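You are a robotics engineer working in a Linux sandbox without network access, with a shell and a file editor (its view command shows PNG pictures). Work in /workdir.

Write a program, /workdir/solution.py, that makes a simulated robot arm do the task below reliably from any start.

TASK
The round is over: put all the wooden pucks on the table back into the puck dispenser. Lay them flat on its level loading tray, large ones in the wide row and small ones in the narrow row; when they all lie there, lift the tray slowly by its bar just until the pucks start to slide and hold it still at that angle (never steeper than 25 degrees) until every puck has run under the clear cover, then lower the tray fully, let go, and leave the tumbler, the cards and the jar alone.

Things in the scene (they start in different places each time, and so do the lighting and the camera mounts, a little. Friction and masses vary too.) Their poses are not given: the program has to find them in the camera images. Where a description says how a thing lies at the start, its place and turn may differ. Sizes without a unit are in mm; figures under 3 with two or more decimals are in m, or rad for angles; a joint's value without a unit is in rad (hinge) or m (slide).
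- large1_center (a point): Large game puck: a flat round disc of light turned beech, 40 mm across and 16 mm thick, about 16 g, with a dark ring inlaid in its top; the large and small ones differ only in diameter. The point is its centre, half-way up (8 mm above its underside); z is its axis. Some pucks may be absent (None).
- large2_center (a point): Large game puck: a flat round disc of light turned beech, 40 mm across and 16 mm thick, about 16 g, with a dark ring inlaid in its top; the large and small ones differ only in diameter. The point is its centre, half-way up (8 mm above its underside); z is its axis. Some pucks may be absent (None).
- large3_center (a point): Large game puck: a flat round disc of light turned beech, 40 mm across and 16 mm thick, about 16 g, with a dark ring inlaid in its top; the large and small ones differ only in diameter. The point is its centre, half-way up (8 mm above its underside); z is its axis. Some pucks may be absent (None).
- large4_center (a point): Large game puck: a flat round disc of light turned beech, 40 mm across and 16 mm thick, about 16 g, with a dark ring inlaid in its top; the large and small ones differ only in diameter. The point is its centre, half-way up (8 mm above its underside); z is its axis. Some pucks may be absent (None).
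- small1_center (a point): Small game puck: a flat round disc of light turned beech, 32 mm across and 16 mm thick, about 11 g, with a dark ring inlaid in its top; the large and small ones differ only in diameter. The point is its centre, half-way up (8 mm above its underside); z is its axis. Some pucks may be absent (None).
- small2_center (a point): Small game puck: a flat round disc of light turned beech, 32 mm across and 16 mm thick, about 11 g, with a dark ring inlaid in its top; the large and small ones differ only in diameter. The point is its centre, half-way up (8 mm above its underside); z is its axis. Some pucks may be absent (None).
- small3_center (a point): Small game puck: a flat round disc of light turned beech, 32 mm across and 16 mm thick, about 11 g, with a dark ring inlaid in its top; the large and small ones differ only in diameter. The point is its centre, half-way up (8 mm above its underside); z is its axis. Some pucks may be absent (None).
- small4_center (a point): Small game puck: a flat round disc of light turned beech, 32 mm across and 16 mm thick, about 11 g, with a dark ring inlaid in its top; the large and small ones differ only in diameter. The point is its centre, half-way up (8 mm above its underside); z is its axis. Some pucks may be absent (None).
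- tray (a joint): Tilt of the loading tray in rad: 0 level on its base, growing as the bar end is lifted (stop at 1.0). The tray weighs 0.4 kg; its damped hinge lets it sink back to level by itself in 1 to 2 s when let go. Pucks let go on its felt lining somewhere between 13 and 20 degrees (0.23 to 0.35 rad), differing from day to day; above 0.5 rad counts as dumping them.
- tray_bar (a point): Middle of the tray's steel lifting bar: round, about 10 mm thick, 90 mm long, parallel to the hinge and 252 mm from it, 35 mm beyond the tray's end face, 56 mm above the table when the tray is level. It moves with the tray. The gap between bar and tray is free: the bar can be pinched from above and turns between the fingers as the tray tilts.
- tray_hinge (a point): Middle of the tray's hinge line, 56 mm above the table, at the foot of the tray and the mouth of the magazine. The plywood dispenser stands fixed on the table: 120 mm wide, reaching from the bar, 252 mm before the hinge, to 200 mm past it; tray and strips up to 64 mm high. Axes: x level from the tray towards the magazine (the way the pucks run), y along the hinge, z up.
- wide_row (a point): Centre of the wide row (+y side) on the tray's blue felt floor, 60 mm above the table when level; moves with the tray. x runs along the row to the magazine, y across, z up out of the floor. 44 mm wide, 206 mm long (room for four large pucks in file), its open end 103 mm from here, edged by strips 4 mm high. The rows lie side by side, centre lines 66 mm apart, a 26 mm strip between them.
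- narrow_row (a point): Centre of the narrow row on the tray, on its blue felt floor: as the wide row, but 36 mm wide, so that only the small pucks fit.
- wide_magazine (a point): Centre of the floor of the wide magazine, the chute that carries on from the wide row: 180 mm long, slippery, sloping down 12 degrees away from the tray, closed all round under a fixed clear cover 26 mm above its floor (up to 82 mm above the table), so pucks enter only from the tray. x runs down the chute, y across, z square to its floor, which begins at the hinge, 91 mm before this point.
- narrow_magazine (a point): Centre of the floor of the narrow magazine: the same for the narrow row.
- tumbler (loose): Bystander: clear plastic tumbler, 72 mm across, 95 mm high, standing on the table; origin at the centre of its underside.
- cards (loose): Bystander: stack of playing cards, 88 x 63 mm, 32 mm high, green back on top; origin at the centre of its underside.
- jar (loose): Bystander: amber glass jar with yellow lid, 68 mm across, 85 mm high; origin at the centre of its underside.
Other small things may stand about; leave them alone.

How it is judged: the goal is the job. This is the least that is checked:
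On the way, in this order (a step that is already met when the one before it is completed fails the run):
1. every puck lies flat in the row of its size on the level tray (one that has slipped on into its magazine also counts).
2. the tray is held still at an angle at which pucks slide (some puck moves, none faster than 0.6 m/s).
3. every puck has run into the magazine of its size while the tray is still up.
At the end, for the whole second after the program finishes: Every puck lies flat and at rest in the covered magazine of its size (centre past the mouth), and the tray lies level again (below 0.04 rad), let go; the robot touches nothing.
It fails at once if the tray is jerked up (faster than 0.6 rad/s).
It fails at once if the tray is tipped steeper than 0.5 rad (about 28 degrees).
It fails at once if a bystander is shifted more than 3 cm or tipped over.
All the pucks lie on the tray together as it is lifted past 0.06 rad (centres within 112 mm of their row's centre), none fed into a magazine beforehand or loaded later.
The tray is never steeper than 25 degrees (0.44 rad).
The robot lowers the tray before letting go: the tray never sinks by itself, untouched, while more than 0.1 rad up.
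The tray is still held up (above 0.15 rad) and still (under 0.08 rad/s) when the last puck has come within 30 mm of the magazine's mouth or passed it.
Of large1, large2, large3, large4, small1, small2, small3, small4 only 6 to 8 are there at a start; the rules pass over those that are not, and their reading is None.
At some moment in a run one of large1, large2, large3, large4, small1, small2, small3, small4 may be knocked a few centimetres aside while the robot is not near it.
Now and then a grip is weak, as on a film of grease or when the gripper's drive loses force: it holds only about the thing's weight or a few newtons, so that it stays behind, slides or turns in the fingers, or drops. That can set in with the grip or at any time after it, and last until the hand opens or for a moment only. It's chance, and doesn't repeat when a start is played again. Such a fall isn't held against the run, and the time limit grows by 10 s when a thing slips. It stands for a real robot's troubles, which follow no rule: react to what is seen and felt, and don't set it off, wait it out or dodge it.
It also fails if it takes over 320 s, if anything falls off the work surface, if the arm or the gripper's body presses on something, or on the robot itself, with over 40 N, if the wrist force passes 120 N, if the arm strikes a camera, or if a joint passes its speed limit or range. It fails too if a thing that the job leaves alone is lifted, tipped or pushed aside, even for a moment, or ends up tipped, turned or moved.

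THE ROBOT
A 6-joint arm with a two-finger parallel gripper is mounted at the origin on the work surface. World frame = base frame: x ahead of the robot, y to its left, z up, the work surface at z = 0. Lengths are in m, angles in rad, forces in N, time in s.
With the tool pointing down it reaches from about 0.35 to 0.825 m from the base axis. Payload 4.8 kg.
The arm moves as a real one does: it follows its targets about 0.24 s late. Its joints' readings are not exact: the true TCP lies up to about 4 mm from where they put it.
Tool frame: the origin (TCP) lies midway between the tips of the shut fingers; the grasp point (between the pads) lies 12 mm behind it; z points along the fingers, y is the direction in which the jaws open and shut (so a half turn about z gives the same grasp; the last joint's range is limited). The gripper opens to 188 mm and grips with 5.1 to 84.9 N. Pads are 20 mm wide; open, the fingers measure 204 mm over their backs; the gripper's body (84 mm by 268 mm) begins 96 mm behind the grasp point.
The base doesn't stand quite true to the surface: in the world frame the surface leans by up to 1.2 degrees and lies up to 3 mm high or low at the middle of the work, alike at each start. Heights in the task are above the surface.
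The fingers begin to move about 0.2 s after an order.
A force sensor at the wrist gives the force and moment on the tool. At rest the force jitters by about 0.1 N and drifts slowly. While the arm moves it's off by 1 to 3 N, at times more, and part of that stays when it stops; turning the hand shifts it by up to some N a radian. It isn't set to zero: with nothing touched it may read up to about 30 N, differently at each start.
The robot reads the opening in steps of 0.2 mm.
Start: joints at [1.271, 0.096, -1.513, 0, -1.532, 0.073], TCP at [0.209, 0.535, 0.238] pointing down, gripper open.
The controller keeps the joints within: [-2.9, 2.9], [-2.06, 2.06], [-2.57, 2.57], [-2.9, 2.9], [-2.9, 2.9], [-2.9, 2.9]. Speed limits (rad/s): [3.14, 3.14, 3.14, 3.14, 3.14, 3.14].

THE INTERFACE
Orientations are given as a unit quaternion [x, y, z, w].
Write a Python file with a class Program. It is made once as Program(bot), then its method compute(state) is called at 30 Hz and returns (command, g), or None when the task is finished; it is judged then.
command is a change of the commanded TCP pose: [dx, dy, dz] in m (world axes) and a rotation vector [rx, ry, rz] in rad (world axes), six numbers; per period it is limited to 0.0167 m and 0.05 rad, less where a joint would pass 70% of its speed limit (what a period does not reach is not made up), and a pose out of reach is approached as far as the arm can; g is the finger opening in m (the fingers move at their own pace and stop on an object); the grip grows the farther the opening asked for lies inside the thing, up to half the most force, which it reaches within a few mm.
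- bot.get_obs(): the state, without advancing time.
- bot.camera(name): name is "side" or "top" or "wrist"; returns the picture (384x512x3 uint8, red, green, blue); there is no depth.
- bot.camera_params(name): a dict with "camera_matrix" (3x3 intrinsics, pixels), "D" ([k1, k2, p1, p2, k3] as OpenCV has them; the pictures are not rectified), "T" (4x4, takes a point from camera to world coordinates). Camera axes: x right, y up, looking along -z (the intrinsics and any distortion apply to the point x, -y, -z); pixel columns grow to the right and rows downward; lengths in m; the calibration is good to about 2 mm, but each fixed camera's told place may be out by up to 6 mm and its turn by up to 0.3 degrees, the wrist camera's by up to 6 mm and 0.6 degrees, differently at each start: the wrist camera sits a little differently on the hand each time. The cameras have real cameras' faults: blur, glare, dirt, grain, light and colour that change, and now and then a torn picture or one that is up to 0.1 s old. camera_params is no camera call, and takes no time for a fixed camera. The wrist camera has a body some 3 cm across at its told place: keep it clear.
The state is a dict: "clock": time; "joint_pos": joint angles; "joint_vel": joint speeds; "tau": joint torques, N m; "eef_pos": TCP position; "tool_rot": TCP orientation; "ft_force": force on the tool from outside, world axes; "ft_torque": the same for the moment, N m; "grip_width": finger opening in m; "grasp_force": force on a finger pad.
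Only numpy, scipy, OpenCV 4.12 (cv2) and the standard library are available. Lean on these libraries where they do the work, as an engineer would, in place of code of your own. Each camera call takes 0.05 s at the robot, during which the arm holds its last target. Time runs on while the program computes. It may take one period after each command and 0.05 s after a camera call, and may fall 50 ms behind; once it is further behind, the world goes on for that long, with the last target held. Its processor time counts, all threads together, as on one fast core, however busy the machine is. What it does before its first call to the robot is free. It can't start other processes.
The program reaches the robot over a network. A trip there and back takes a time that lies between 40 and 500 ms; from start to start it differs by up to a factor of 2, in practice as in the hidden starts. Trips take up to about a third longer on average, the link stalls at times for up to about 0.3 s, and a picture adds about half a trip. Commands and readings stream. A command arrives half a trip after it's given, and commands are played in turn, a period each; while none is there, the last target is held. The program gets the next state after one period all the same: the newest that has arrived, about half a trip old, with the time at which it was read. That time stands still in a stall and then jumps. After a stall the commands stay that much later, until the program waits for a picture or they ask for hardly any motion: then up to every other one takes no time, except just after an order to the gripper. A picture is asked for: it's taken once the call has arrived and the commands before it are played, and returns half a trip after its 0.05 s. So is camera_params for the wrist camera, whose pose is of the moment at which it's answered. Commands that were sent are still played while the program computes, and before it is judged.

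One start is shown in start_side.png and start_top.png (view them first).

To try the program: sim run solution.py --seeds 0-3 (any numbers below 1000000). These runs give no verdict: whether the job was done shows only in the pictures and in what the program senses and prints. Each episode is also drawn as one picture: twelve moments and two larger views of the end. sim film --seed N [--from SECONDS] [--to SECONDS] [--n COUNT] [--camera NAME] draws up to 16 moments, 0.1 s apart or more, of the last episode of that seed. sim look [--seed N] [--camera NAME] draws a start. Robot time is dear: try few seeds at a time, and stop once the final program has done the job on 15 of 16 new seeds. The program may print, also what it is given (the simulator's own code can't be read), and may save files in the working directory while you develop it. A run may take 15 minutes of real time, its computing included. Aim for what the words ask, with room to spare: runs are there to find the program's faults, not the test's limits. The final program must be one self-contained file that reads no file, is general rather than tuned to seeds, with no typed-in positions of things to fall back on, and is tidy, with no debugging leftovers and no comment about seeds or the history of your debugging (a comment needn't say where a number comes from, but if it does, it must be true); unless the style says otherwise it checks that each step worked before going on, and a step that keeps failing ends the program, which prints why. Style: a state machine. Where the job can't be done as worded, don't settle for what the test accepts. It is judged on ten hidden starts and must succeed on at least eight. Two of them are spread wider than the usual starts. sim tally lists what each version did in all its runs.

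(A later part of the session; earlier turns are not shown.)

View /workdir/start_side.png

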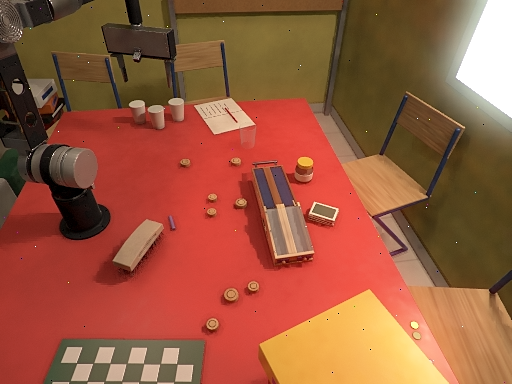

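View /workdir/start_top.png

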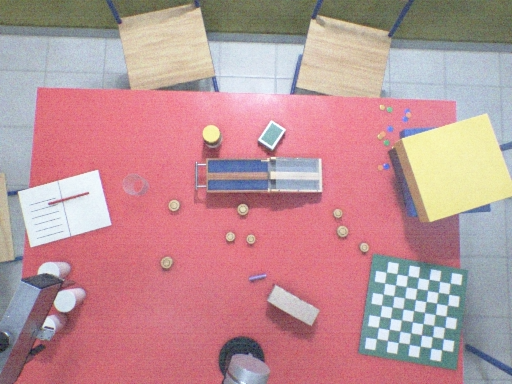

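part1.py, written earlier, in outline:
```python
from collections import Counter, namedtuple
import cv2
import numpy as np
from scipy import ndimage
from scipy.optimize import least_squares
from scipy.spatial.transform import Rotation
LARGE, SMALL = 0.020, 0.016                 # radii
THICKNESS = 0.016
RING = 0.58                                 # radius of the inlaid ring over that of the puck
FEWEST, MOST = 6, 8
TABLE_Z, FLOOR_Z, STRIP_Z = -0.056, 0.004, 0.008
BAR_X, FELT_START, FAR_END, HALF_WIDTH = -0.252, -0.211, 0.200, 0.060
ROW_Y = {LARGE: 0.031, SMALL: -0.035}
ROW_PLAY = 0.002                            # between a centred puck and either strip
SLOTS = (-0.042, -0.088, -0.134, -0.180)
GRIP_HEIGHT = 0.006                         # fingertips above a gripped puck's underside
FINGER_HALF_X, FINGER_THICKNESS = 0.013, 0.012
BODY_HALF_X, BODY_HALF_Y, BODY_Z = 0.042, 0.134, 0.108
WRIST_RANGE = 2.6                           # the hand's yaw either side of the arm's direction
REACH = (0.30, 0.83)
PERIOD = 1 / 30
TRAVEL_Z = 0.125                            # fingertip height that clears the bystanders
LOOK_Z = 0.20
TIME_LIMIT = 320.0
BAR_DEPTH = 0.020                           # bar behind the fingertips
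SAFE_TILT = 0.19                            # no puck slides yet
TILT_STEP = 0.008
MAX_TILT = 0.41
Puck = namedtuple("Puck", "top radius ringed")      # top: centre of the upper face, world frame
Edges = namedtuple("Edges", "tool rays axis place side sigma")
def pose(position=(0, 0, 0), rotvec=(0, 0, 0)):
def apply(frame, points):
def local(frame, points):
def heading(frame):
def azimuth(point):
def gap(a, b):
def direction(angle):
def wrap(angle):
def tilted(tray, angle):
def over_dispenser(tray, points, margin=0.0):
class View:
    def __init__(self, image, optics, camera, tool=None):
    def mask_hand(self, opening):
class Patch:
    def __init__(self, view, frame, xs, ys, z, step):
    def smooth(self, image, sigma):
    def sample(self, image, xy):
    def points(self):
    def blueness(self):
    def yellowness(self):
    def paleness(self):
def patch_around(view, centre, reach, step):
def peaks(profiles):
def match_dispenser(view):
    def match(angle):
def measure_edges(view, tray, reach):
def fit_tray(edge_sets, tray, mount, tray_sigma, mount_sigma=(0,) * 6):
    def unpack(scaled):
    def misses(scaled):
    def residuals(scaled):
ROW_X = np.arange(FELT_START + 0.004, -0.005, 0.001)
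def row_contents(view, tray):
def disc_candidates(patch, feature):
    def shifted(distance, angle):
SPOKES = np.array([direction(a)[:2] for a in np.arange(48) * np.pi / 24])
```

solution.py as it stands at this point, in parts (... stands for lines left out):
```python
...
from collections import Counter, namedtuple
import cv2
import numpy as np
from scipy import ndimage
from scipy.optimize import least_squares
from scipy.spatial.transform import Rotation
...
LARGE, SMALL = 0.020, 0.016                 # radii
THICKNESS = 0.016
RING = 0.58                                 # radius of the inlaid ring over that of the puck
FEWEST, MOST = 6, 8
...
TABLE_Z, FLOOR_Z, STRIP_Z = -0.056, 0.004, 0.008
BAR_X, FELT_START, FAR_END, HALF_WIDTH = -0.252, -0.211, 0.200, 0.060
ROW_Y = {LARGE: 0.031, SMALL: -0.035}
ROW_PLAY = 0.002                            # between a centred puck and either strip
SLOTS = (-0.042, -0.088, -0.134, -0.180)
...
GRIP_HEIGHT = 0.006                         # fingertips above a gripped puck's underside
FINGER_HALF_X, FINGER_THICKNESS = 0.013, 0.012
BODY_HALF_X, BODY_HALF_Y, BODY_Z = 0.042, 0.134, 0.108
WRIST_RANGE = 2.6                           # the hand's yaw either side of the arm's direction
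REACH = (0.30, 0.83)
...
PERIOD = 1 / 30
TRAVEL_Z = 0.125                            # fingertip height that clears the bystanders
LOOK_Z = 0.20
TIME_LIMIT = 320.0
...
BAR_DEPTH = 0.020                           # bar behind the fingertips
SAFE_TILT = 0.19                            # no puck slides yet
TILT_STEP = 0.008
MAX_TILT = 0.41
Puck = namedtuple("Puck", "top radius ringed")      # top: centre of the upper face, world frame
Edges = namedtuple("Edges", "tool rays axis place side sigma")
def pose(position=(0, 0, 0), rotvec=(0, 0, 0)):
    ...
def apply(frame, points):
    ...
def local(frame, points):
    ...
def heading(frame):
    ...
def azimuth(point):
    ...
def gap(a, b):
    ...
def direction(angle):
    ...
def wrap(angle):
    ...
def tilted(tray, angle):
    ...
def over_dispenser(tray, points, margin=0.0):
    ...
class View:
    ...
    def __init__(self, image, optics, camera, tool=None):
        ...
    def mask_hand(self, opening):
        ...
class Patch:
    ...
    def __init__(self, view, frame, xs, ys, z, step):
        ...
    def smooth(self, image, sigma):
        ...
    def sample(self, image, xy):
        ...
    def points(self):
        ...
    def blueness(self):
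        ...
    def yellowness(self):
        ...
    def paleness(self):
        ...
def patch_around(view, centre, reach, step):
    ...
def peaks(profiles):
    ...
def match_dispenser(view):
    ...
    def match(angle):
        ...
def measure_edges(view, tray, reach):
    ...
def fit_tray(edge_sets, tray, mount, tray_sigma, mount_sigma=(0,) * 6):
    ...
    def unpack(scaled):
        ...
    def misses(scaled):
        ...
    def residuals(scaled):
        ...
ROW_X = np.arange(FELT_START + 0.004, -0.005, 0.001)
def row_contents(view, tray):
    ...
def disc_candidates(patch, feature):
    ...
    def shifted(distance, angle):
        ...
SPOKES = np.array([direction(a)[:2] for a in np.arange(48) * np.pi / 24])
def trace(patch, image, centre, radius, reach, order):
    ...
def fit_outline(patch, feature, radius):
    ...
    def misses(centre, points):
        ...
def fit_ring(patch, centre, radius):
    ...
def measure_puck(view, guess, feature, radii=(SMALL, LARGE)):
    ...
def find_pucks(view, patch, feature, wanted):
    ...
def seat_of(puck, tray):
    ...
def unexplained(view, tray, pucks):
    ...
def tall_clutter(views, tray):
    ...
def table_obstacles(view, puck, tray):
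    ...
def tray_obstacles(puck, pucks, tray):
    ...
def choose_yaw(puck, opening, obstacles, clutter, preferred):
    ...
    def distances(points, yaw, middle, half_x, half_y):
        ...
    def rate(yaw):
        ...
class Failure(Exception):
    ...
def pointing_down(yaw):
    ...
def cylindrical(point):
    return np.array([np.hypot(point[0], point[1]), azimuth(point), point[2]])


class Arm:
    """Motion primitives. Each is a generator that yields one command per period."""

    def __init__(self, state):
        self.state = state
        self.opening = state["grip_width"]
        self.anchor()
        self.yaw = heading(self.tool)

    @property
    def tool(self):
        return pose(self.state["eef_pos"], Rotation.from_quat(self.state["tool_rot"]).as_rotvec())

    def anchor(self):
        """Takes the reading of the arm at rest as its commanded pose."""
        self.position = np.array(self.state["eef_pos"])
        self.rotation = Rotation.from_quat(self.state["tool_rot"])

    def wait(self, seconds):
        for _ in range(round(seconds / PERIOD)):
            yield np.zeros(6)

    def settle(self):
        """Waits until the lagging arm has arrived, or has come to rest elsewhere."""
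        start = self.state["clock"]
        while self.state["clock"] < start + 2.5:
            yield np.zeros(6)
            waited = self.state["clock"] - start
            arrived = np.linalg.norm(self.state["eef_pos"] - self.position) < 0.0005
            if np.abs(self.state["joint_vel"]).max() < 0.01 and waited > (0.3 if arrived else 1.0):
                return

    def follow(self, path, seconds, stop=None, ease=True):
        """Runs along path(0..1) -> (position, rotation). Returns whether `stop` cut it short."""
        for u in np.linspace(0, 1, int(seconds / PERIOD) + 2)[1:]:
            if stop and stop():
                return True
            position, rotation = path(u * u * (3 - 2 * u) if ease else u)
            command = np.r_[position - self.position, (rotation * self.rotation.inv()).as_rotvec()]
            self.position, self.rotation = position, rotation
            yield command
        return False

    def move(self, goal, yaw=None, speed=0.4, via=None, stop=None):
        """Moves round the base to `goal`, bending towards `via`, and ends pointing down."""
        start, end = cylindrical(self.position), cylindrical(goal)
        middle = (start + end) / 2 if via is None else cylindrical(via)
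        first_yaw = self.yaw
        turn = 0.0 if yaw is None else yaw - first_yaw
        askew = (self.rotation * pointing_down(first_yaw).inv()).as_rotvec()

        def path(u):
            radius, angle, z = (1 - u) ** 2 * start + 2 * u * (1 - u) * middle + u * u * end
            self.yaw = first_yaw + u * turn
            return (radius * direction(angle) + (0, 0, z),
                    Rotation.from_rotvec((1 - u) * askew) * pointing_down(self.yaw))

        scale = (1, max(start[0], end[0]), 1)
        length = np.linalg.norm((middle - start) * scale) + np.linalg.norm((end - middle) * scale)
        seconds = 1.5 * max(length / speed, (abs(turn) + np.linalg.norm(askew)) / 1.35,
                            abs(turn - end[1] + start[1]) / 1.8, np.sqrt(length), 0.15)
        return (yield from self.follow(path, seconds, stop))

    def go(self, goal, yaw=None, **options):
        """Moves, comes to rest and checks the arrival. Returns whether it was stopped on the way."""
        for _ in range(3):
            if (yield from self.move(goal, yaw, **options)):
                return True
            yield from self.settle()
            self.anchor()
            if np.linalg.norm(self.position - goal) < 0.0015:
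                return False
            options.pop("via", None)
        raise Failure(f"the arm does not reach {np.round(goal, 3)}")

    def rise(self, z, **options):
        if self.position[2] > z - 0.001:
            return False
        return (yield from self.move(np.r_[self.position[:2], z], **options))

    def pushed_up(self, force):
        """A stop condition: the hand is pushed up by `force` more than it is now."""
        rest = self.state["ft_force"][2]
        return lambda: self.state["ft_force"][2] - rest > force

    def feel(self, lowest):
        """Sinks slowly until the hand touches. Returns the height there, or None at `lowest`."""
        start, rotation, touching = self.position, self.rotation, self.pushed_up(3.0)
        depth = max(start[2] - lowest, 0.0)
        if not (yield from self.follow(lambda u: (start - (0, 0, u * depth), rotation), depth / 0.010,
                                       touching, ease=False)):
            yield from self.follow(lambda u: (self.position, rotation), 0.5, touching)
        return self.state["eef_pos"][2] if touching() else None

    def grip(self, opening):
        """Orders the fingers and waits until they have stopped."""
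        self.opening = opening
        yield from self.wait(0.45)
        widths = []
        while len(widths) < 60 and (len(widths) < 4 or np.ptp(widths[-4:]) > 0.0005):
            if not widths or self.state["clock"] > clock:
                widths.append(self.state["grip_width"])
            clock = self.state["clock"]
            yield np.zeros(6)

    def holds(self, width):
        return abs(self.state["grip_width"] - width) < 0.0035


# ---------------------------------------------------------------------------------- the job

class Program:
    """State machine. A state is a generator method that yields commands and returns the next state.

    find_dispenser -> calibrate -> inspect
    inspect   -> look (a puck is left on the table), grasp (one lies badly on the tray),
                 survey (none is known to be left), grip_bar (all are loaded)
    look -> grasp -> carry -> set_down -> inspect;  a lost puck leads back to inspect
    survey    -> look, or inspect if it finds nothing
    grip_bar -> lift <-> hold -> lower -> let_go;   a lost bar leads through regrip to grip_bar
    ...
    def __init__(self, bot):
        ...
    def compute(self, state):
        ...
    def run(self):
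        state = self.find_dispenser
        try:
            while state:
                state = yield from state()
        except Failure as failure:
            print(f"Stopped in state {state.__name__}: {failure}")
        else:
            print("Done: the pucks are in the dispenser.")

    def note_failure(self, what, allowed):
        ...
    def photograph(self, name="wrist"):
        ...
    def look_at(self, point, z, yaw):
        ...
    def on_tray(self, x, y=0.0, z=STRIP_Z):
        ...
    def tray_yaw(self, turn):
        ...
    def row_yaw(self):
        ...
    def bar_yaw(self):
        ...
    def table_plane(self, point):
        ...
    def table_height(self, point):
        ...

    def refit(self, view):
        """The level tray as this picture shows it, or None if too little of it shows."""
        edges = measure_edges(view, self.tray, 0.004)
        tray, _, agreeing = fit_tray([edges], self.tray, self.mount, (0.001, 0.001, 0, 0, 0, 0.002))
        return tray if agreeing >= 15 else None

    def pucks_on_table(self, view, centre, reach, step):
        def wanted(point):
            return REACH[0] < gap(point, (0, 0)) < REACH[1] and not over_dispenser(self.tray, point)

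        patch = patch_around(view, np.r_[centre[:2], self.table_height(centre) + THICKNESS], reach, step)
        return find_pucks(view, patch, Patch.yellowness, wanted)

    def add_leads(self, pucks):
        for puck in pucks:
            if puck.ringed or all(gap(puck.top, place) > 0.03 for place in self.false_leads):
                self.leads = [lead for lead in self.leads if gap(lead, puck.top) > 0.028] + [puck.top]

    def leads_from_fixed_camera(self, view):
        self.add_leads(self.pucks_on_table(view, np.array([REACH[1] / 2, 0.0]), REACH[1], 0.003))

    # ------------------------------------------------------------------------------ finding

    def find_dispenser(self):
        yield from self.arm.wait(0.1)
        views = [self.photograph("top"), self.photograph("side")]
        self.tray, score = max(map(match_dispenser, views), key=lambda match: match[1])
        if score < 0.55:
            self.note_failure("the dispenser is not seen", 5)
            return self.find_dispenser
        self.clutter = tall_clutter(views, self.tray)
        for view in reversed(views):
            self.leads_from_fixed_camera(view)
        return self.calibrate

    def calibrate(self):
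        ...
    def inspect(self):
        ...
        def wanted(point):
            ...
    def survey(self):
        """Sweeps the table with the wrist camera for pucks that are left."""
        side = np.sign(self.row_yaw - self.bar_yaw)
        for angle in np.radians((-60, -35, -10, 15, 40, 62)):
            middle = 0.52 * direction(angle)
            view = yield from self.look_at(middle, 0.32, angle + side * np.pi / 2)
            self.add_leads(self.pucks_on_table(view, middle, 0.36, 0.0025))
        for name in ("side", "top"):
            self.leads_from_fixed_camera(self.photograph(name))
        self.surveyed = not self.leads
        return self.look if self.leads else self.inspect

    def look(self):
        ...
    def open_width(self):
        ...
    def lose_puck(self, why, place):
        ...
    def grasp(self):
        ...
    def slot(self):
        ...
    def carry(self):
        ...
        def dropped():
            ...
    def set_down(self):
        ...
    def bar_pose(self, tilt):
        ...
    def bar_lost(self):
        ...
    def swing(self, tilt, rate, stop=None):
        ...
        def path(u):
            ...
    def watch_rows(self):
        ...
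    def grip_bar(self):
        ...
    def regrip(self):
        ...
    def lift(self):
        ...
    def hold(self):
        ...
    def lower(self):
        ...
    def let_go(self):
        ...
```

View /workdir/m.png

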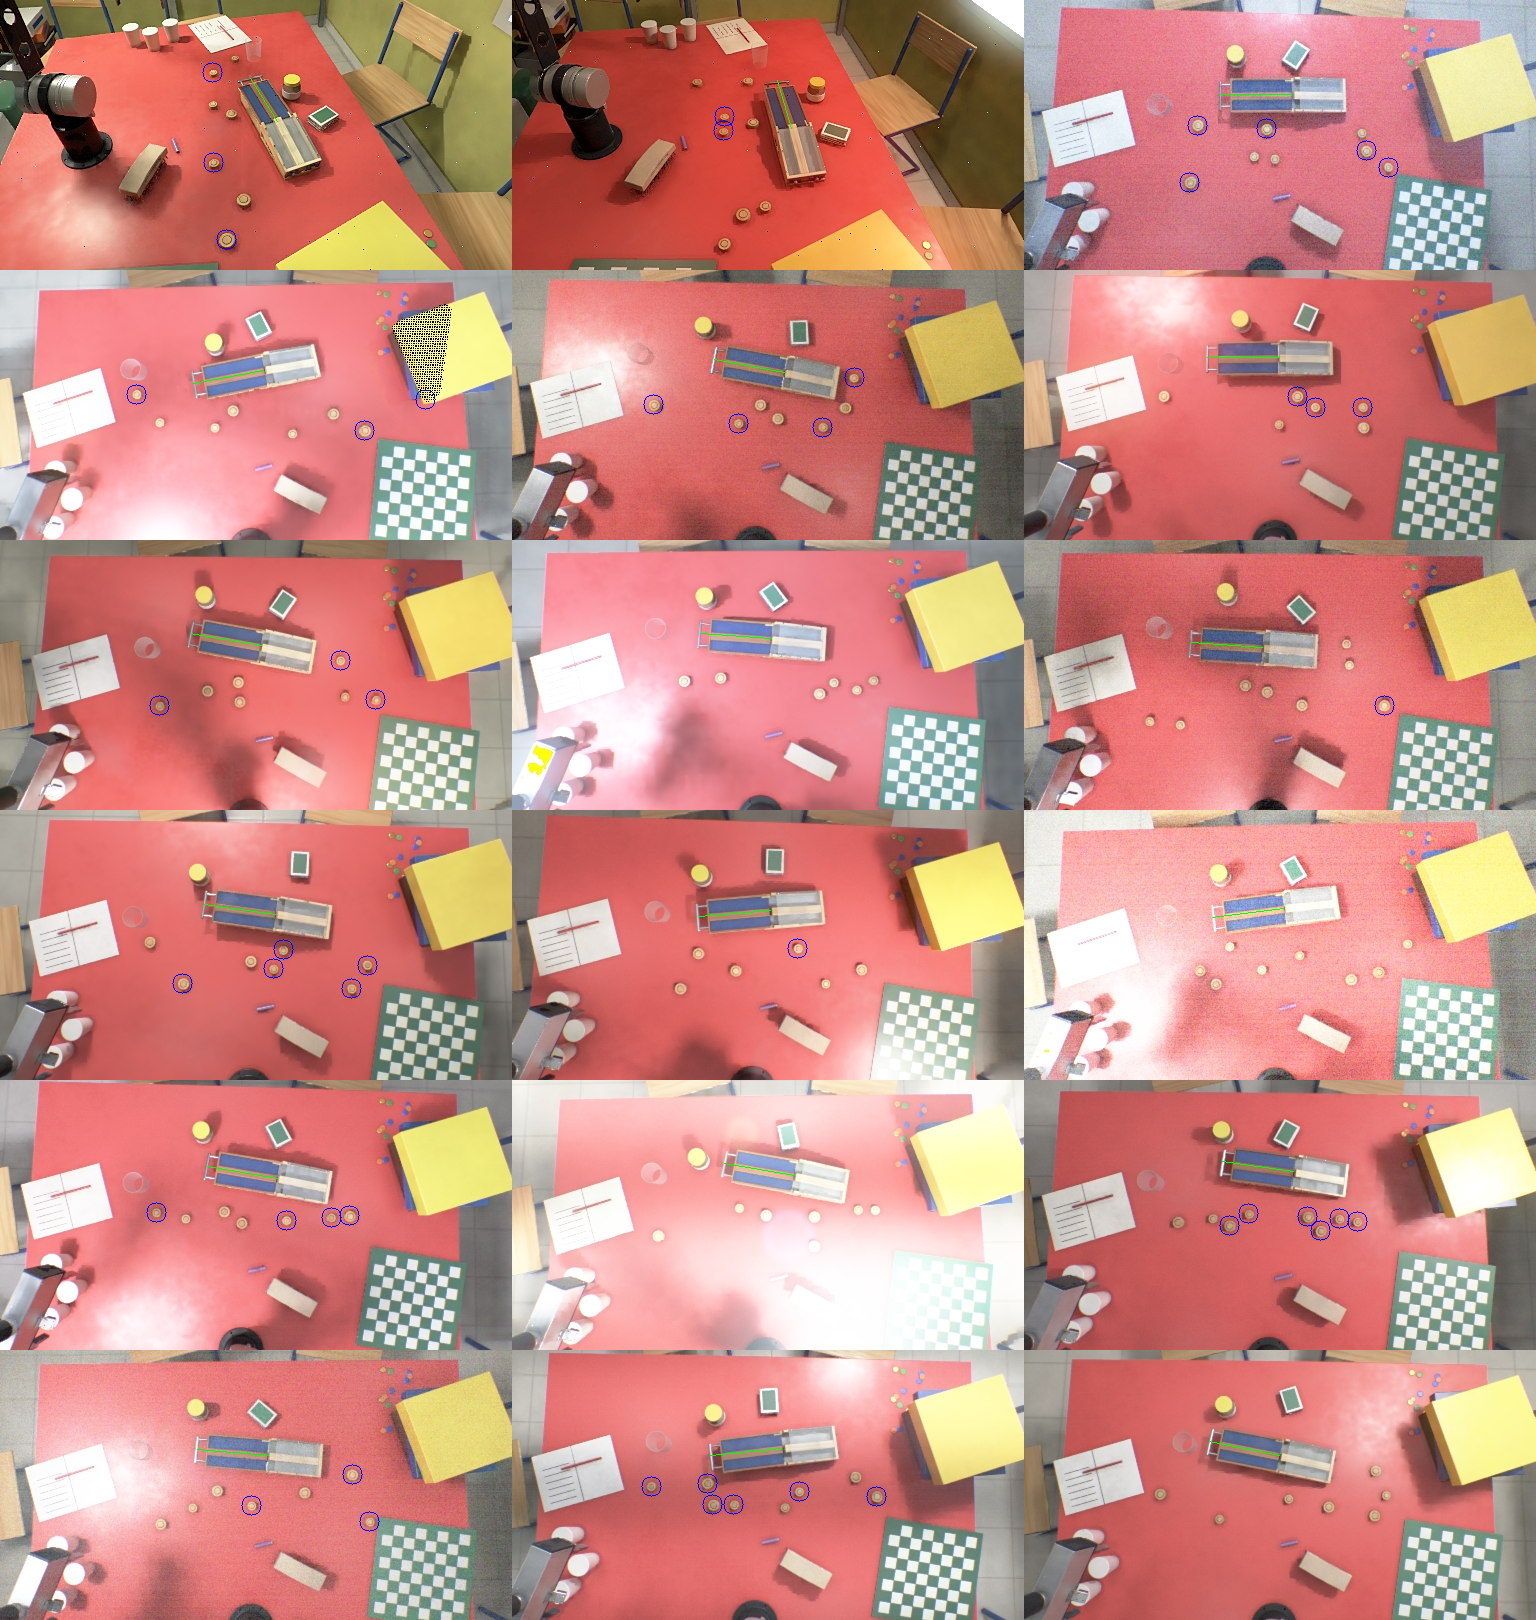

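```bash
cd /workdir; rm part1.py part2.py; sed -i 's/from part1/from solution/' t1.py; python3 - <<'E'
s=open('solution.py').read()
def rep(a,b):
    global s
    assert s.count(a)==1,(s.count(a),a)
    s=s.replace(a,b)
rep('''    def pucks_on_table(self, view, centre, reach, step):
        def wanted(point):
            return REACH[0] < gap(point, (0, 0)) < REACH[1] and not over_dispenser(self.tray, point)

''','''    def on_open_table(self, point):
        return REACH[0] < gap(point, (0, 0)) < REACH[1] and not over_dispenser(self.tray, point)

    def pucks_on_table(self, view, centre, reach, step):
''')
rep("Patch.yellowness, wanted)","Patch.yellowness, self.on_open_table)")
rep('''    def leads_from_fixed_camera(self, view):
        self.add_leads(self.pucks_on_table(view, np.array([REACH[1] / 2, 0.0]), REACH[1], 0.003))
''','''    def add_distant_leads(self, views):
        """The fixed cameras see a puck as a mere spot; it counts if both put it in the same place."""
        patches = [Patch(view, np.eye(4), (0.0, 0.9), (-0.85, 0.85), THICKNESS / 2, 0.003) for view in views]
        top, side = (list(filter(self.on_open_table, disc_candidates(p, p.yellowness())))[:14] for p in patches)
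        self.add_leads(Puck(spot, None, False) for spot in top if any(gap(spot, other) < 0.035 for other in side))
''')
rep('''        for view in reversed(views):
            self.leads_from_fixed_camera(view)
''','''        self.add_distant_leads(views)
''')
rep('''        for name in ("side", "top"):
            self.leads_from_fixed_camera(self.photograph(name))
''','''        self.add_distant_leads([self.photograph("top"), self.photograph("side")])
''')
open('solution.py','w').write(s)
E
cat > devtail.py <<'E'


# ---- development wrapper
import pickle, time as _time, os
np.set_printoptions(precision=4, suppress=True, linewidth=170)
_P = Program
class Program(_P):
    def __init__(s, bot):
        super().__init__(bot); s.shots = []; s.log = []; s.name = ''; s.lines = []
    def say(s, *a):
        s.lines.append('%.1f ' % s.arm.state['clock'] + ' '.join(map(str, a)))
    def compute(s, st):
        try:
            r = super().compute(st)
        except Exception:
            import traceback; print(traceback.format_exc()); r = None
        s.log.append((s.name, st, s.arm.position.copy(), s.arm.opening, s.tilt))
        if r is None:
            tag = '%d' % (_time.time() * 1000 % 1e9)
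            pickle.dump((s.shots, s.log), open(f'/workdir/d/r{tag}.pkl', 'wb'))
            open(f'/workdir/d/r{tag}.txt', 'w').write('\n'.join(s.lines) + '\n')
            print('tag', tag, 'loaded', sorted(r for r, _ in s.seated), 'tilt %.3f' % max(l[4] for l in s.log))
        return r
    def photograph(s, name='wrist'):
        v = super().photograph(name)
        s.shots.append(dict(state=s.name, cam=name, im=v.image[..., :3].astype('u1'), optics=s.optics[name], camera=v.camera, tool=v.tool,
                            st=s.arm.state, tray=s.tray, mount=s.mount, puck=s.puck and tuple(s.puck), tilt=s.tilt))
        return v
    def refit(s, view):
        t = super().refit(view)
        s.say('  refit', None if t is None else (1000 * (local(s.tray, apply(t, (-.1, 0, 0))) + (.1, 0, 0))).round(2), 'shot', len(s.shots) - 1)
        return t
    def watch_rows(s):
        r = super().watch_rows()
        s.say('  tilt %.3f slip %.1f' % (s.tilt, s.slipped * 1000), r, s.rows[0].sum(1), s.rows[1].sum(1), s.arm.state['ft_force'].round(1), 'shot', len(s.shots) - 1)
        return r
    def note_failure(s, what, n):
        s.say('FAIL', what); super().note_failure(what, n)
def _wrap(name):
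    f = getattr(_P, name)
    def g(s):
        global _S
        _S = s
        s.name = name; s.say(name, 'leads', len(s.leads), 'seated', len(s.seated))
        r = yield from f(s)
        if name == 'find_dispenser': s.say(np.array(s.leads)[:, :2].tolist() if s.leads else [])
        if name == 'calibrate': s.say(s.tray[:3, 3], s.tray[:3, 2], s.mount[:3, 3])
        if name == 'grasp': s.say('  yaw %.2f' % s.grasp_yaw, s.puck, 'w', s.arm.state['grip_width'], 'z', s.arm.state['eef_pos'][2], [round(t[1] * 1000, 1) for t in s.touches])
        return r
    g.__name__ = name
    setattr(Program, name, g)
for _n in 'find_dispenser calibrate inspect survey look grasp carry set_down grip_bar regrip lift hold lower let_go topple put_back'.split():
    if hasattr(_P, _n): _wrap(_n)
_seat = seat_of
_seen = set()
def seat_of(p, t):
    r = _seat(p, t)
    if id(p) not in _seen:
        _seen.add(id(p)); _keep.append(p)
        x, y, z = local(t, p.top)
        _S.say('    seat', p.radius, p.ringed, 'x %.1f dy %.2f z %.1f' % (x * 1e3, (y - ROW_Y[p.radius]) * 1e3, z * 1e3), r is not None)
    return r
_keep = []
_mp = measure_puck
def measure_puck(view, guess, feature, radii=(SMALL, LARGE)):
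    p = _mp(view, guess, feature, radii)
    if len(radii) == 1: _S.say('  close', p and ((1000 * local(view.tool, p.top)).round(2), p.ringed))
    return p
_feel = Arm.feel
def _f(a, lowest):
    h = yield from _feel(a, lowest)
    _S.say('  feel', h and round((h - lowest) * 1000, 2)); return h
Arm.feel = _f
_cy = choose_yaw
def choose_yaw(*a):
    r = _cy(*a); _S.say('  yaw', np.round(r, 3), 'pref %.2f' % a[-1], len(a[2])); return r
E
cat > dev.sh <<'E'
cat solution.py devtail.py $2 > dev.py; sim run dev.py --seeds $1
E
sh dev.sh 1; cat $(ls -t d/*.txt | head -1)
```

```text
seed 1: ran (245.51 s, 1.82 s of it while the program computed)
  peaks (forces smoothed over 0.04 s; joint_speed as a share of its limit): {'wrist_N': 14.72, 'joint_speed': 0.5}
  printed:
    24.1 s: the way down to a puck is blocked
    63.4 s: the way down to a puck is blocked
    128.8 s: the way down to a puck is blocked
    Done: the pucks are in the dispenser.
    tag 219055687 loaded [0.016, 0.016, 0.016, 0.016, 0.02, 0.02, 0.02] tilt 0.414
seed 1 drawn, picture: /workdir/pics/film_3_1.png
1 run
0.0 find_dispenser leads 0 seated 0
0.3 [[0.492, 0.06500000000000083], [0.405, -0.14799999999999935], [0.47400000000000003, -0.3009999999999995], [0.453, 0.33200000000000107], [0.40800000000000003, -0.4119999999999996], [0.432, 0.1310000000000009]]
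0.3 calibrate leads 6 seated 0
15.6   feel 12.78
16.0 [ 0.6363 -0.0591  0.0602] [-0.0142  0.0097  0.9999] [ 0.0829 -0.0061 -0.2014]
16.0 inspect leads 6 seated 0
17.8   refit [ 0.04 -0.06 -0.  ] shot 6
17.8 look leads 6 seated 0
19.3   yaw [2.625 0.011] pref 1.75 5053
19.3 grasp leads 5 seated 0
21.7   close (array([-0.51,  0.07, 17.99]), True)
23.9   feel 11.41
24.1 FAIL the way down to a puck is blocked
24.6   yaw 2.62 Puck(top=array([0.4977, 0.0556, 0.0169]), radius=0.02, ringed=True) w 0.051906 z 0.05133252886540249 [np.float64(1.4)]
24.6 inspect leads 6 seated 0
26.7   refit [ 0.05 -0.06 -0.  ] shot 9
26.7 look leads 6 seated 0
28.3   yaw [2.538 0.009] pref 1.75 5070
28.3 grasp leads 5 seated 0
30.8   close (array([ 0.03, -0.07, 18.04]), True)
32.6   yaw 2.54 Puck(top=array([0.4976, 0.0558, 0.0185]), radius=0.02, ringed=True) w 0.039035 z 0.008098955242018917 [np.float64(1.4)]
32.6 carry leads 5 seated 0
35.1 set_down leads 5 seated 0
35.3   refit [-0.   -0.05  0.  ] shot 12
35.3   close (array([ -0.58,   0.03, -10.45]), True)
38.1   feel 2.76
39.3 inspect leads 5 seated 0
41.0   refit [-0.01  0.09 -0.  ] shot 13
41.0     seat 0.02 True x -41.5 dy -0.25 z 20.0 True
41.0 look leads 5 seated 1
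43.0   yaw [2.525 0.006] pref 1.75 147
43.0 grasp leads 4 seated 1
45.6   close (array([ 0.39,  0.87, 18.03]), True)
47.4   yaw 2.53 Puck(top=array([0.4372, 0.1218, 0.017 ]), radius=0.016, ringed=True) w 0.030806 z 0.006978886764114877 [np.float64(1.4)]
47.4 carry leads 4 seated 1
50.1 set_down leads 4 seated 1
50.3   refit [-0.   -0.21  0.  ] shot 16
50.3   close (array([ -0.24,   0.05, -10.46]), True)
52.4   feel 3.44
53.5 inspect leads 4 seated 1
55.3   refit [-0.05 -0.08 -0.  ] shot 17
55.3     seat 0.02 True x -41.5 dy -0.04 z 20.0 True
55.3     seat 0.016 True x -41.8 dy -0.16 z 20.0 True
55.3 look leads 4 seated 2
57.4 look leads 4 seated 2
58.6   yaw [2.336 0.006] pref 1.75 635
58.6 grasp leads 3 seated 2
60.9   close (array([-0.91,  0.74, 18.15]), True)
63.2   feel 12.06
63.4 FAIL the way down to a puck is blocked
63.9   yaw 2.34 Puck(top=array([ 0.3731, -0.1009,  0.0183]), radius=0.016, ringed=True) w 0.044099 z 0.050956279027507295 [np.float64(1.4), np.float64(3.5)]
63.9 inspect leads 4 seated 2
66.1   refit [-0.06 -0.04 -0.  ] shot 21
66.1     seat 0.02 True x -41.5 dy -0.08 z 20.0 True
66.1     seat 0.016 True x -41.8 dy -0.20 z 20.0 True
66.1 look leads 4 seated 2
68.3   yaw [2.336 0.005] pref 1.75 649
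68.3 grasp leads 3 seated 2
70.5   close (array([ 0.03,  0.23, 18.15]), True)
72.9   yaw 2.34 Puck(top=array([ 0.3731, -0.1009,  0.0204]), radius=0.016, ringed=True) w 0.030806 z 0.009932500334290995 [np.float64(1.4), np.float64(3.5)]
72.9 carry leads 3 seated 2
75.8 set_down leads 3 seated 2
76.0   refit [ 0.13 -0.12  0.  ] shot 24
76.0   close (array([ -0.27,   0.03, -10.29]), True)
78.2   feel 3.19
79.4 inspect leads 3 seated 2
81.1   refit [ 0.15 -0.03 -0.  ] shot 25
81.1     seat 0.02 True x -41.7 dy -0.10 z 20.0 True
81.1     seat 0.016 True x -88.4 dy -0.17 z 20.0 True
81.1     seat 0.016 True x -42.0 dy -0.26 z 20.0 True
81.1 look leads 3 seated 3
83.1   yaw [2.778 0.007] pref 1.75 133
83.1 grasp leads 3 seated 3
86.0   close (array([-0.48,  0.01, 18.08]), True)
88.3   feel 9.46
90.2   yaw 2.78 Puck(top=array([0.4589, 0.3214, 0.0152]), radius=0.016, ringed=True) w 0.031439 z 0.004214376648854061 [np.float64(1.4), np.float64(3.5), np.float64(0.9)]
90.2 carry leads 3 seated 3
93.5 set_down leads 3 seated 3
93.7   refit [ 0.09 -0.   -0.  ] shot 28
93.7   close (array([ -0.44,   0.05, -10.04]), True)
96.1   feel 1.32
97.3 inspect leads 3 seated 3
99.1   refit [ 0.01 -0.09 -0.  ] shot 29
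99.1     seat 0.02 True x -41.5 dy -0.07 z 20.0 True
99.1     seat 0.016 True x -88.3 dy -0.10 z 20.0 True
99.1     seat 0.016 True x -41.8 dy -0.19 z 20.0 True
99.1     seat 0.016 True x -134.2 dy -0.79 z 20.0 True
99.1 look leads 3 seated 4
102.0   yaw [2.967 0.008] pref 1.75 1344
102.0 grasp leads 2 seated 4
105.1   close (array([-0.53, -0.92, 18.05]), True)
108.2   feel 8.68
112.6   yaw 2.97 Puck(top=array([0.5629, 0.4074, 0.0155]), radius=0.016, ringed=True) w 0.030806 z 0.004202279730718753 [np.float64(1.4), np.float64(3.5), np.float64(0.9), np.float64(-0.4)]
112.6 carry leads 2 seated 4
115.8 set_down leads 2 seated 4
116.0   refit [-0.1   0.12 -0.  ] shot 32
116.0   close (array([ -0.88,   0.02, -10.29]), True)
118.6   feel 1.58
119.9 inspect leads 2 seated 4
121.5   refit [ 0.04 -0.08 -0.  ] shot 33
121.5     seat 0.02 True x -41.5 dy -0.08 z 20.0 True
121.5     seat 0.016 True x -134.3 dy -0.81 z 20.0 True
121.5     seat 0.016 True x -88.3 dy -0.12 z 20.0 True
121.5     seat 0.016 True x -41.8 dy -0.20 z 20.0 True
121.5     seat 0.016 True x -180.1 dy 0.35 z 20.0 True
121.5 look leads 2 seated 5
124.0   yaw [1.942 0.021] pref 1.73 30
124.0 grasp leads 1 seated 5
126.1   close (array([ 0.14,  0.71, 18.03]), True)
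128.6   feel 10.1
128.8 FAIL the way down to a puck is blocked
129.3   yaw 1.94 Puck(top=array([ 0.4788, -0.308 ,  0.0237]), radius=0.02, ringed=True) w 0.051906 z 0.03872888938166354 [np.float64(1.4), np.float64(3.5), np.float64(0.9), np.float64(-0.4), np.float64(3.6)]
129.3 inspect leads 2 seated 5
132.1   refit [ 0.01 -0.04 -0.  ] shot 36
132.1     seat 0.016 True x -134.5 dy -0.81 z 20.0 True
132.1     seat 0.02 True x -41.7 dy -0.08 z 20.0 True
132.1     seat 0.016 True x -88.5 dy -0.12 z 20.0 True
132.1     seat 0.016 True x -42.1 dy -0.20 z 20.0 True
132.1     seat 0.016 True x -180.3 dy 0.31 z 20.0 True
132.1 look leads 2 seated 5
134.8   yaw [2.028 0.025] pref 1.73 62
134.8 grasp leads 1 seated 5
136.8   close (array([-0.24, -0.02, 18.12]), True)
138.5   yaw 2.03 Puck(top=array([ 0.4788, -0.308 ,  0.024 ]), radius=0.02, ringed=True) w 0.039035 z 0.013513244362010518 [np.float64(1.4), np.float64(3.5), np.float64(0.9), np.float64(-0.4), np.float64(3.6)]
138.5 carry leads 1 seated 5
142.8 set_down leads 1 seated 5
143.0   refit [ 0.39  0.09 -0.  ] shot 39
143.0   close (array([ -0.26,   0.06, -10.53]), True)
145.8   feel 2.38
146.9 inspect leads 1 seated 5
148.7   refit [ 0.15  0.01 -0.  ] shot 40
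148.7     seat 0.02 True x -88.3 dy 0.07 z 20.0 True
148.7     seat 0.02 True x -41.6 dy -0.19 z 20.0 True
148.7     seat 0.016 True x -134.4 dy -0.85 z 20.0 True
148.7     seat 0.016 True x -88.4 dy -0.19 z 20.0 True
148.7     seat 0.016 True x -42.0 dy -0.35 z 20.0 True
148.7     seat 0.016 True x -180.3 dy 0.32 z 20.0 True
148.7 look leads 1 seated 6
152.0   yaw [0.076 0.017] pref 1.51 877
152.0 grasp leads 0 seated 6
155.1   close (array([-0.94,  0.02, 18.11]), True)
157.2   feel 11.97
159.4   yaw 0.08 Puck(top=array([ 0.4155, -0.4197,  0.0241]), radius=0.02, ringed=True) w 0.039035 z 0.015352496881229454 [np.float64(1.4), np.float64(3.5), np.float64(0.9), np.float64(-0.4), np.float64(3.6), np.float64(5.5)]
159.4 carry leads 0 seated 6
164.8 set_down leads 0 seated 6
165.0   refit [ 0.2   0.25 -0.  ] shot 43
165.0   close (array([  0.96,  -0.09, -10.07]), True)
167.3   feel 2.55
168.5 inspect leads 0 seated 6
170.2   refit [-0.03 -0.02 -0.  ] shot 44
170.2     seat 0.02 True x -88.1 dy 0.10 z 20.0 True
170.2     seat 0.02 True x -41.5 dy -0.11 z 20.0 True
170.2     seat 0.02 True x -134.1 dy 0.47 z 20.0 True
170.2     seat 0.016 True x -134.2 dy -0.84 z 20.0 True
170.2     seat 0.016 True x -88.2 dy -0.16 z 20.0 True
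170.2     seat 0.016 True x -41.8 dy -0.27 z 20.0 True
170.2     seat 0.016 True x -180.0 dy 0.32 z 20.0 True
170.2 survey leads 0 seated 7
184.6 inspect leads 0 seated 7
187.8   refit [ 0.06 -0.05  0.  ] shot 53
187.8     seat 0.02 True x -88.2 dy 0.12 z 20.0 True
187.8     seat 0.02 True x -41.5 dy -0.10 z 20.0 True
187.8     seat 0.02 True x -134.2 dy 0.49 z 20.0 True
187.8     seat 0.016 True x -134.3 dy -0.79 z 20.0 True
187.8     seat 0.016 True x -88.3 dy -0.12 z 20.0 True
187.8     seat 0.016 True x -41.9 dy -0.23 z 20.0 True
187.8     seat 0.016 True x -180.1 dy 0.34 z 20.0 True
187.8 grip_bar leads 0 seated 7
190.7   refit [-0.39  0.3  -0.  ] shot 54
193.4 lift leads 0 seated 7
197.3   tilt 0.190 slip 2.0 (False, np.False_) [108   0] [162   0] [  7.8 -15.  -11.3] shot 55
198.5   tilt 0.198 slip 2.3 (np.False_, np.False_) [108   0] [162   0] [  7.9 -14.8 -10.9] shot 56
199.6   tilt 0.206 slip 2.3 (np.True_, np.False_) [114   0] [175   0] [  8.4 -14.8 -11. ] shot 57
199.6 hold leads 0 seated 7
200.0   tilt 0.206 slip 2.4 (np.True_, np.False_) [100   0] [175   0] [  8.1 -15.  -11. ] shot 58
200.4   tilt 0.206 slip 2.4 (np.True_, np.False_) [81  0] [175   0] [  8.  -14.7 -10.7] shot 59
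200.8   tilt 0.206 slip 2.3 (np.True_, np.False_) [45  0] [176   0] [  6.8 -13.9  -8.5] shot 60
201.3   tilt 0.206 slip 2.6 (np.True_, np.False_) [9 0] [176   0] [  7.4 -13.7  -8.7] shot 61
201.8   tilt 0.206 slip 2.9 (np.True_, np.False_) [0 0] [177   0] [  7.1 -14.   -8.5] shot 62
202.1   tilt 0.206 slip 2.7 (np.False_, np.False_) [0 0] [177   0] [  7.3 -13.8  -8.8] shot 63
202.6   tilt 0.206 slip 2.7 (np.False_, np.False_) [0 0] [177   0] [  7.1 -13.8  -8.8] shot 64
203.0   tilt 0.206 slip 2.6 (np.False_, np.False_) [0 0] [177   0] [  7.2 -13.5  -8.6] shot 65
203.3   tilt 0.206 slip 2.3 (np.False_, np.False_) [0 0] [177   0] [  7.2 -13.8  -8.6] shot 66
203.6   tilt 0.206 slip 2.7 (np.False_, np.False_) [0 0] [177   0] [  7.2 -13.9  -8.9] shot 67
204.0   tilt 0.206 slip 2.6 (np.False_, np.False_) [0 0] [177   0] [  7.5 -13.7  -8.8] shot 68
204.0 lift leads 0 seated 7
205.1   tilt 0.214 slip 3.0 (np.False_, np.False_) [0 0] [177   0] [  7.1 -14.5  -9.5] shot 69
206.3   tilt 0.222 slip 2.8 (np.False_, np.False_) [0 0] [177   0] [  7.  -14.2 -10.2] shot 70
207.5   tilt 0.230 slip 3.1 (np.False_, np.False_) [0 0] [177   0] [  7.3 -14.7 -10.6] shot 71
208.6   tilt 0.238 slip 2.9 (np.False_, np.False_) [0 0] [177   0] [  8.  -14.5 -10.6] shot 72
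209.8   tilt 0.246 slip 2.4 (np.False_, np.False_) [0 0] [177   0] [  8.7 -15.  -10.6] shot 73
210.9   tilt 0.254 slip 3.2 (np.False_, np.False_) [0 0] [177   0] [  9.1 -15.  -10.5] shot 74
212.1   tilt 0.262 slip 3.1 (np.False_, np.False_) [0 0] [177   0] [  9.2 -14.7 -10.6] shot 75
213.2   tilt 0.270 slip 2.7 (np.False_, np.False_) [0 0] [177   0] [ 10.  -16.  -10.9] shot 76
214.4   tilt 0.278 slip 2.4 (np.False_, np.False_) [0 0] [177   0] [ 10.4 -16.3 -11.2] shot 77
215.5   tilt 0.286 slip 2.6 (np.False_, np.False_) [0 0] [177   0] [ 11.1 -17.6 -11. ] shot 78
216.7   tilt 0.294 slip 2.4 (np.False_, np.False_) [0 0] [177   0] [  9.8 -16.2 -10.7] shot 79
217.8   tilt 0.302 slip 2.5 (np.False_, np.False_) [0 0] [177   0] [ 10.2 -15.8 -11. ] shot 80
219.0   tilt 0.310 slip 2.2 (np.False_, np.False_) [0 0] [177   0] [ 10.  -15.9 -10.9] shot 81
220.1   tilt 0.318 slip 2.3 (np.False_, np.False_) [0 0] [177   0] [  9.8 -15.2 -10.9] shot 82
221.3   tilt 0.326 slip 2.2 (np.False_, np.False_) [0 0] [177   0] [  9.6 -15.2 -10.6] shot 83
222.4   tilt 0.334 slip 1.7 (np.False_, np.False_) [0 0] [177   0] [  9.2 -14.5 -10.7] shot 84
223.6   tilt 0.342 slip 2.3 (np.False_, np.False_) [0 0] [177   0] [  9.1 -14.5 -10.9] shot 85
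224.7   tilt 0.350 slip 2.2 (np.False_, np.False_) [0 0] [177   0] [  9.  -14.4 -10.8] shot 86
225.9   tilt 0.358 slip 1.9 (np.False_, np.False_) [0 0] [177   0] [  8.8 -14.  -10.3] shot 87
227.1   tilt 0.366 slip 2.0 (np.False_, np.False_) [0 0] [177   0] [  8.9 -14.1 -10.3] shot 88
228.2   tilt 0.374 slip 2.6 (np.False_, np.False_) [0 0] [177   0] [  8.6 -13.7 -10.3] shot 89
229.4   tilt 0.382 slip 2.2 (np.False_, np.False_) [0 0] [177   0] [  8.4 -13.5 -10.2] shot 90
230.6   tilt 0.390 slip 2.7 (np.False_, np.False_) [0 0] [177   0] [  8.3 -12.8 -10.2] shot 91
231.7   tilt 0.398 slip 2.6 (np.False_, np.False_) [0 0] [177   0] [  7.9 -13.  -10. ] shot 92
232.9   tilt 0.406 slip 2.9 (np.False_, np.False_) [0 0] [177   0] [  7.8 -13.   -9.9] shot 93
234.0   tilt 0.414 slip 2.2 (np.False_, np.False_) [0 0] [177   0] [  7.7 -12.5 -10.3] shot 94
234.0 lower leads 0 seated 7
240.4 let_go leads 0 seated 7
243.9   refit [ 0.28 -0.33  0.  ] shot 95
```

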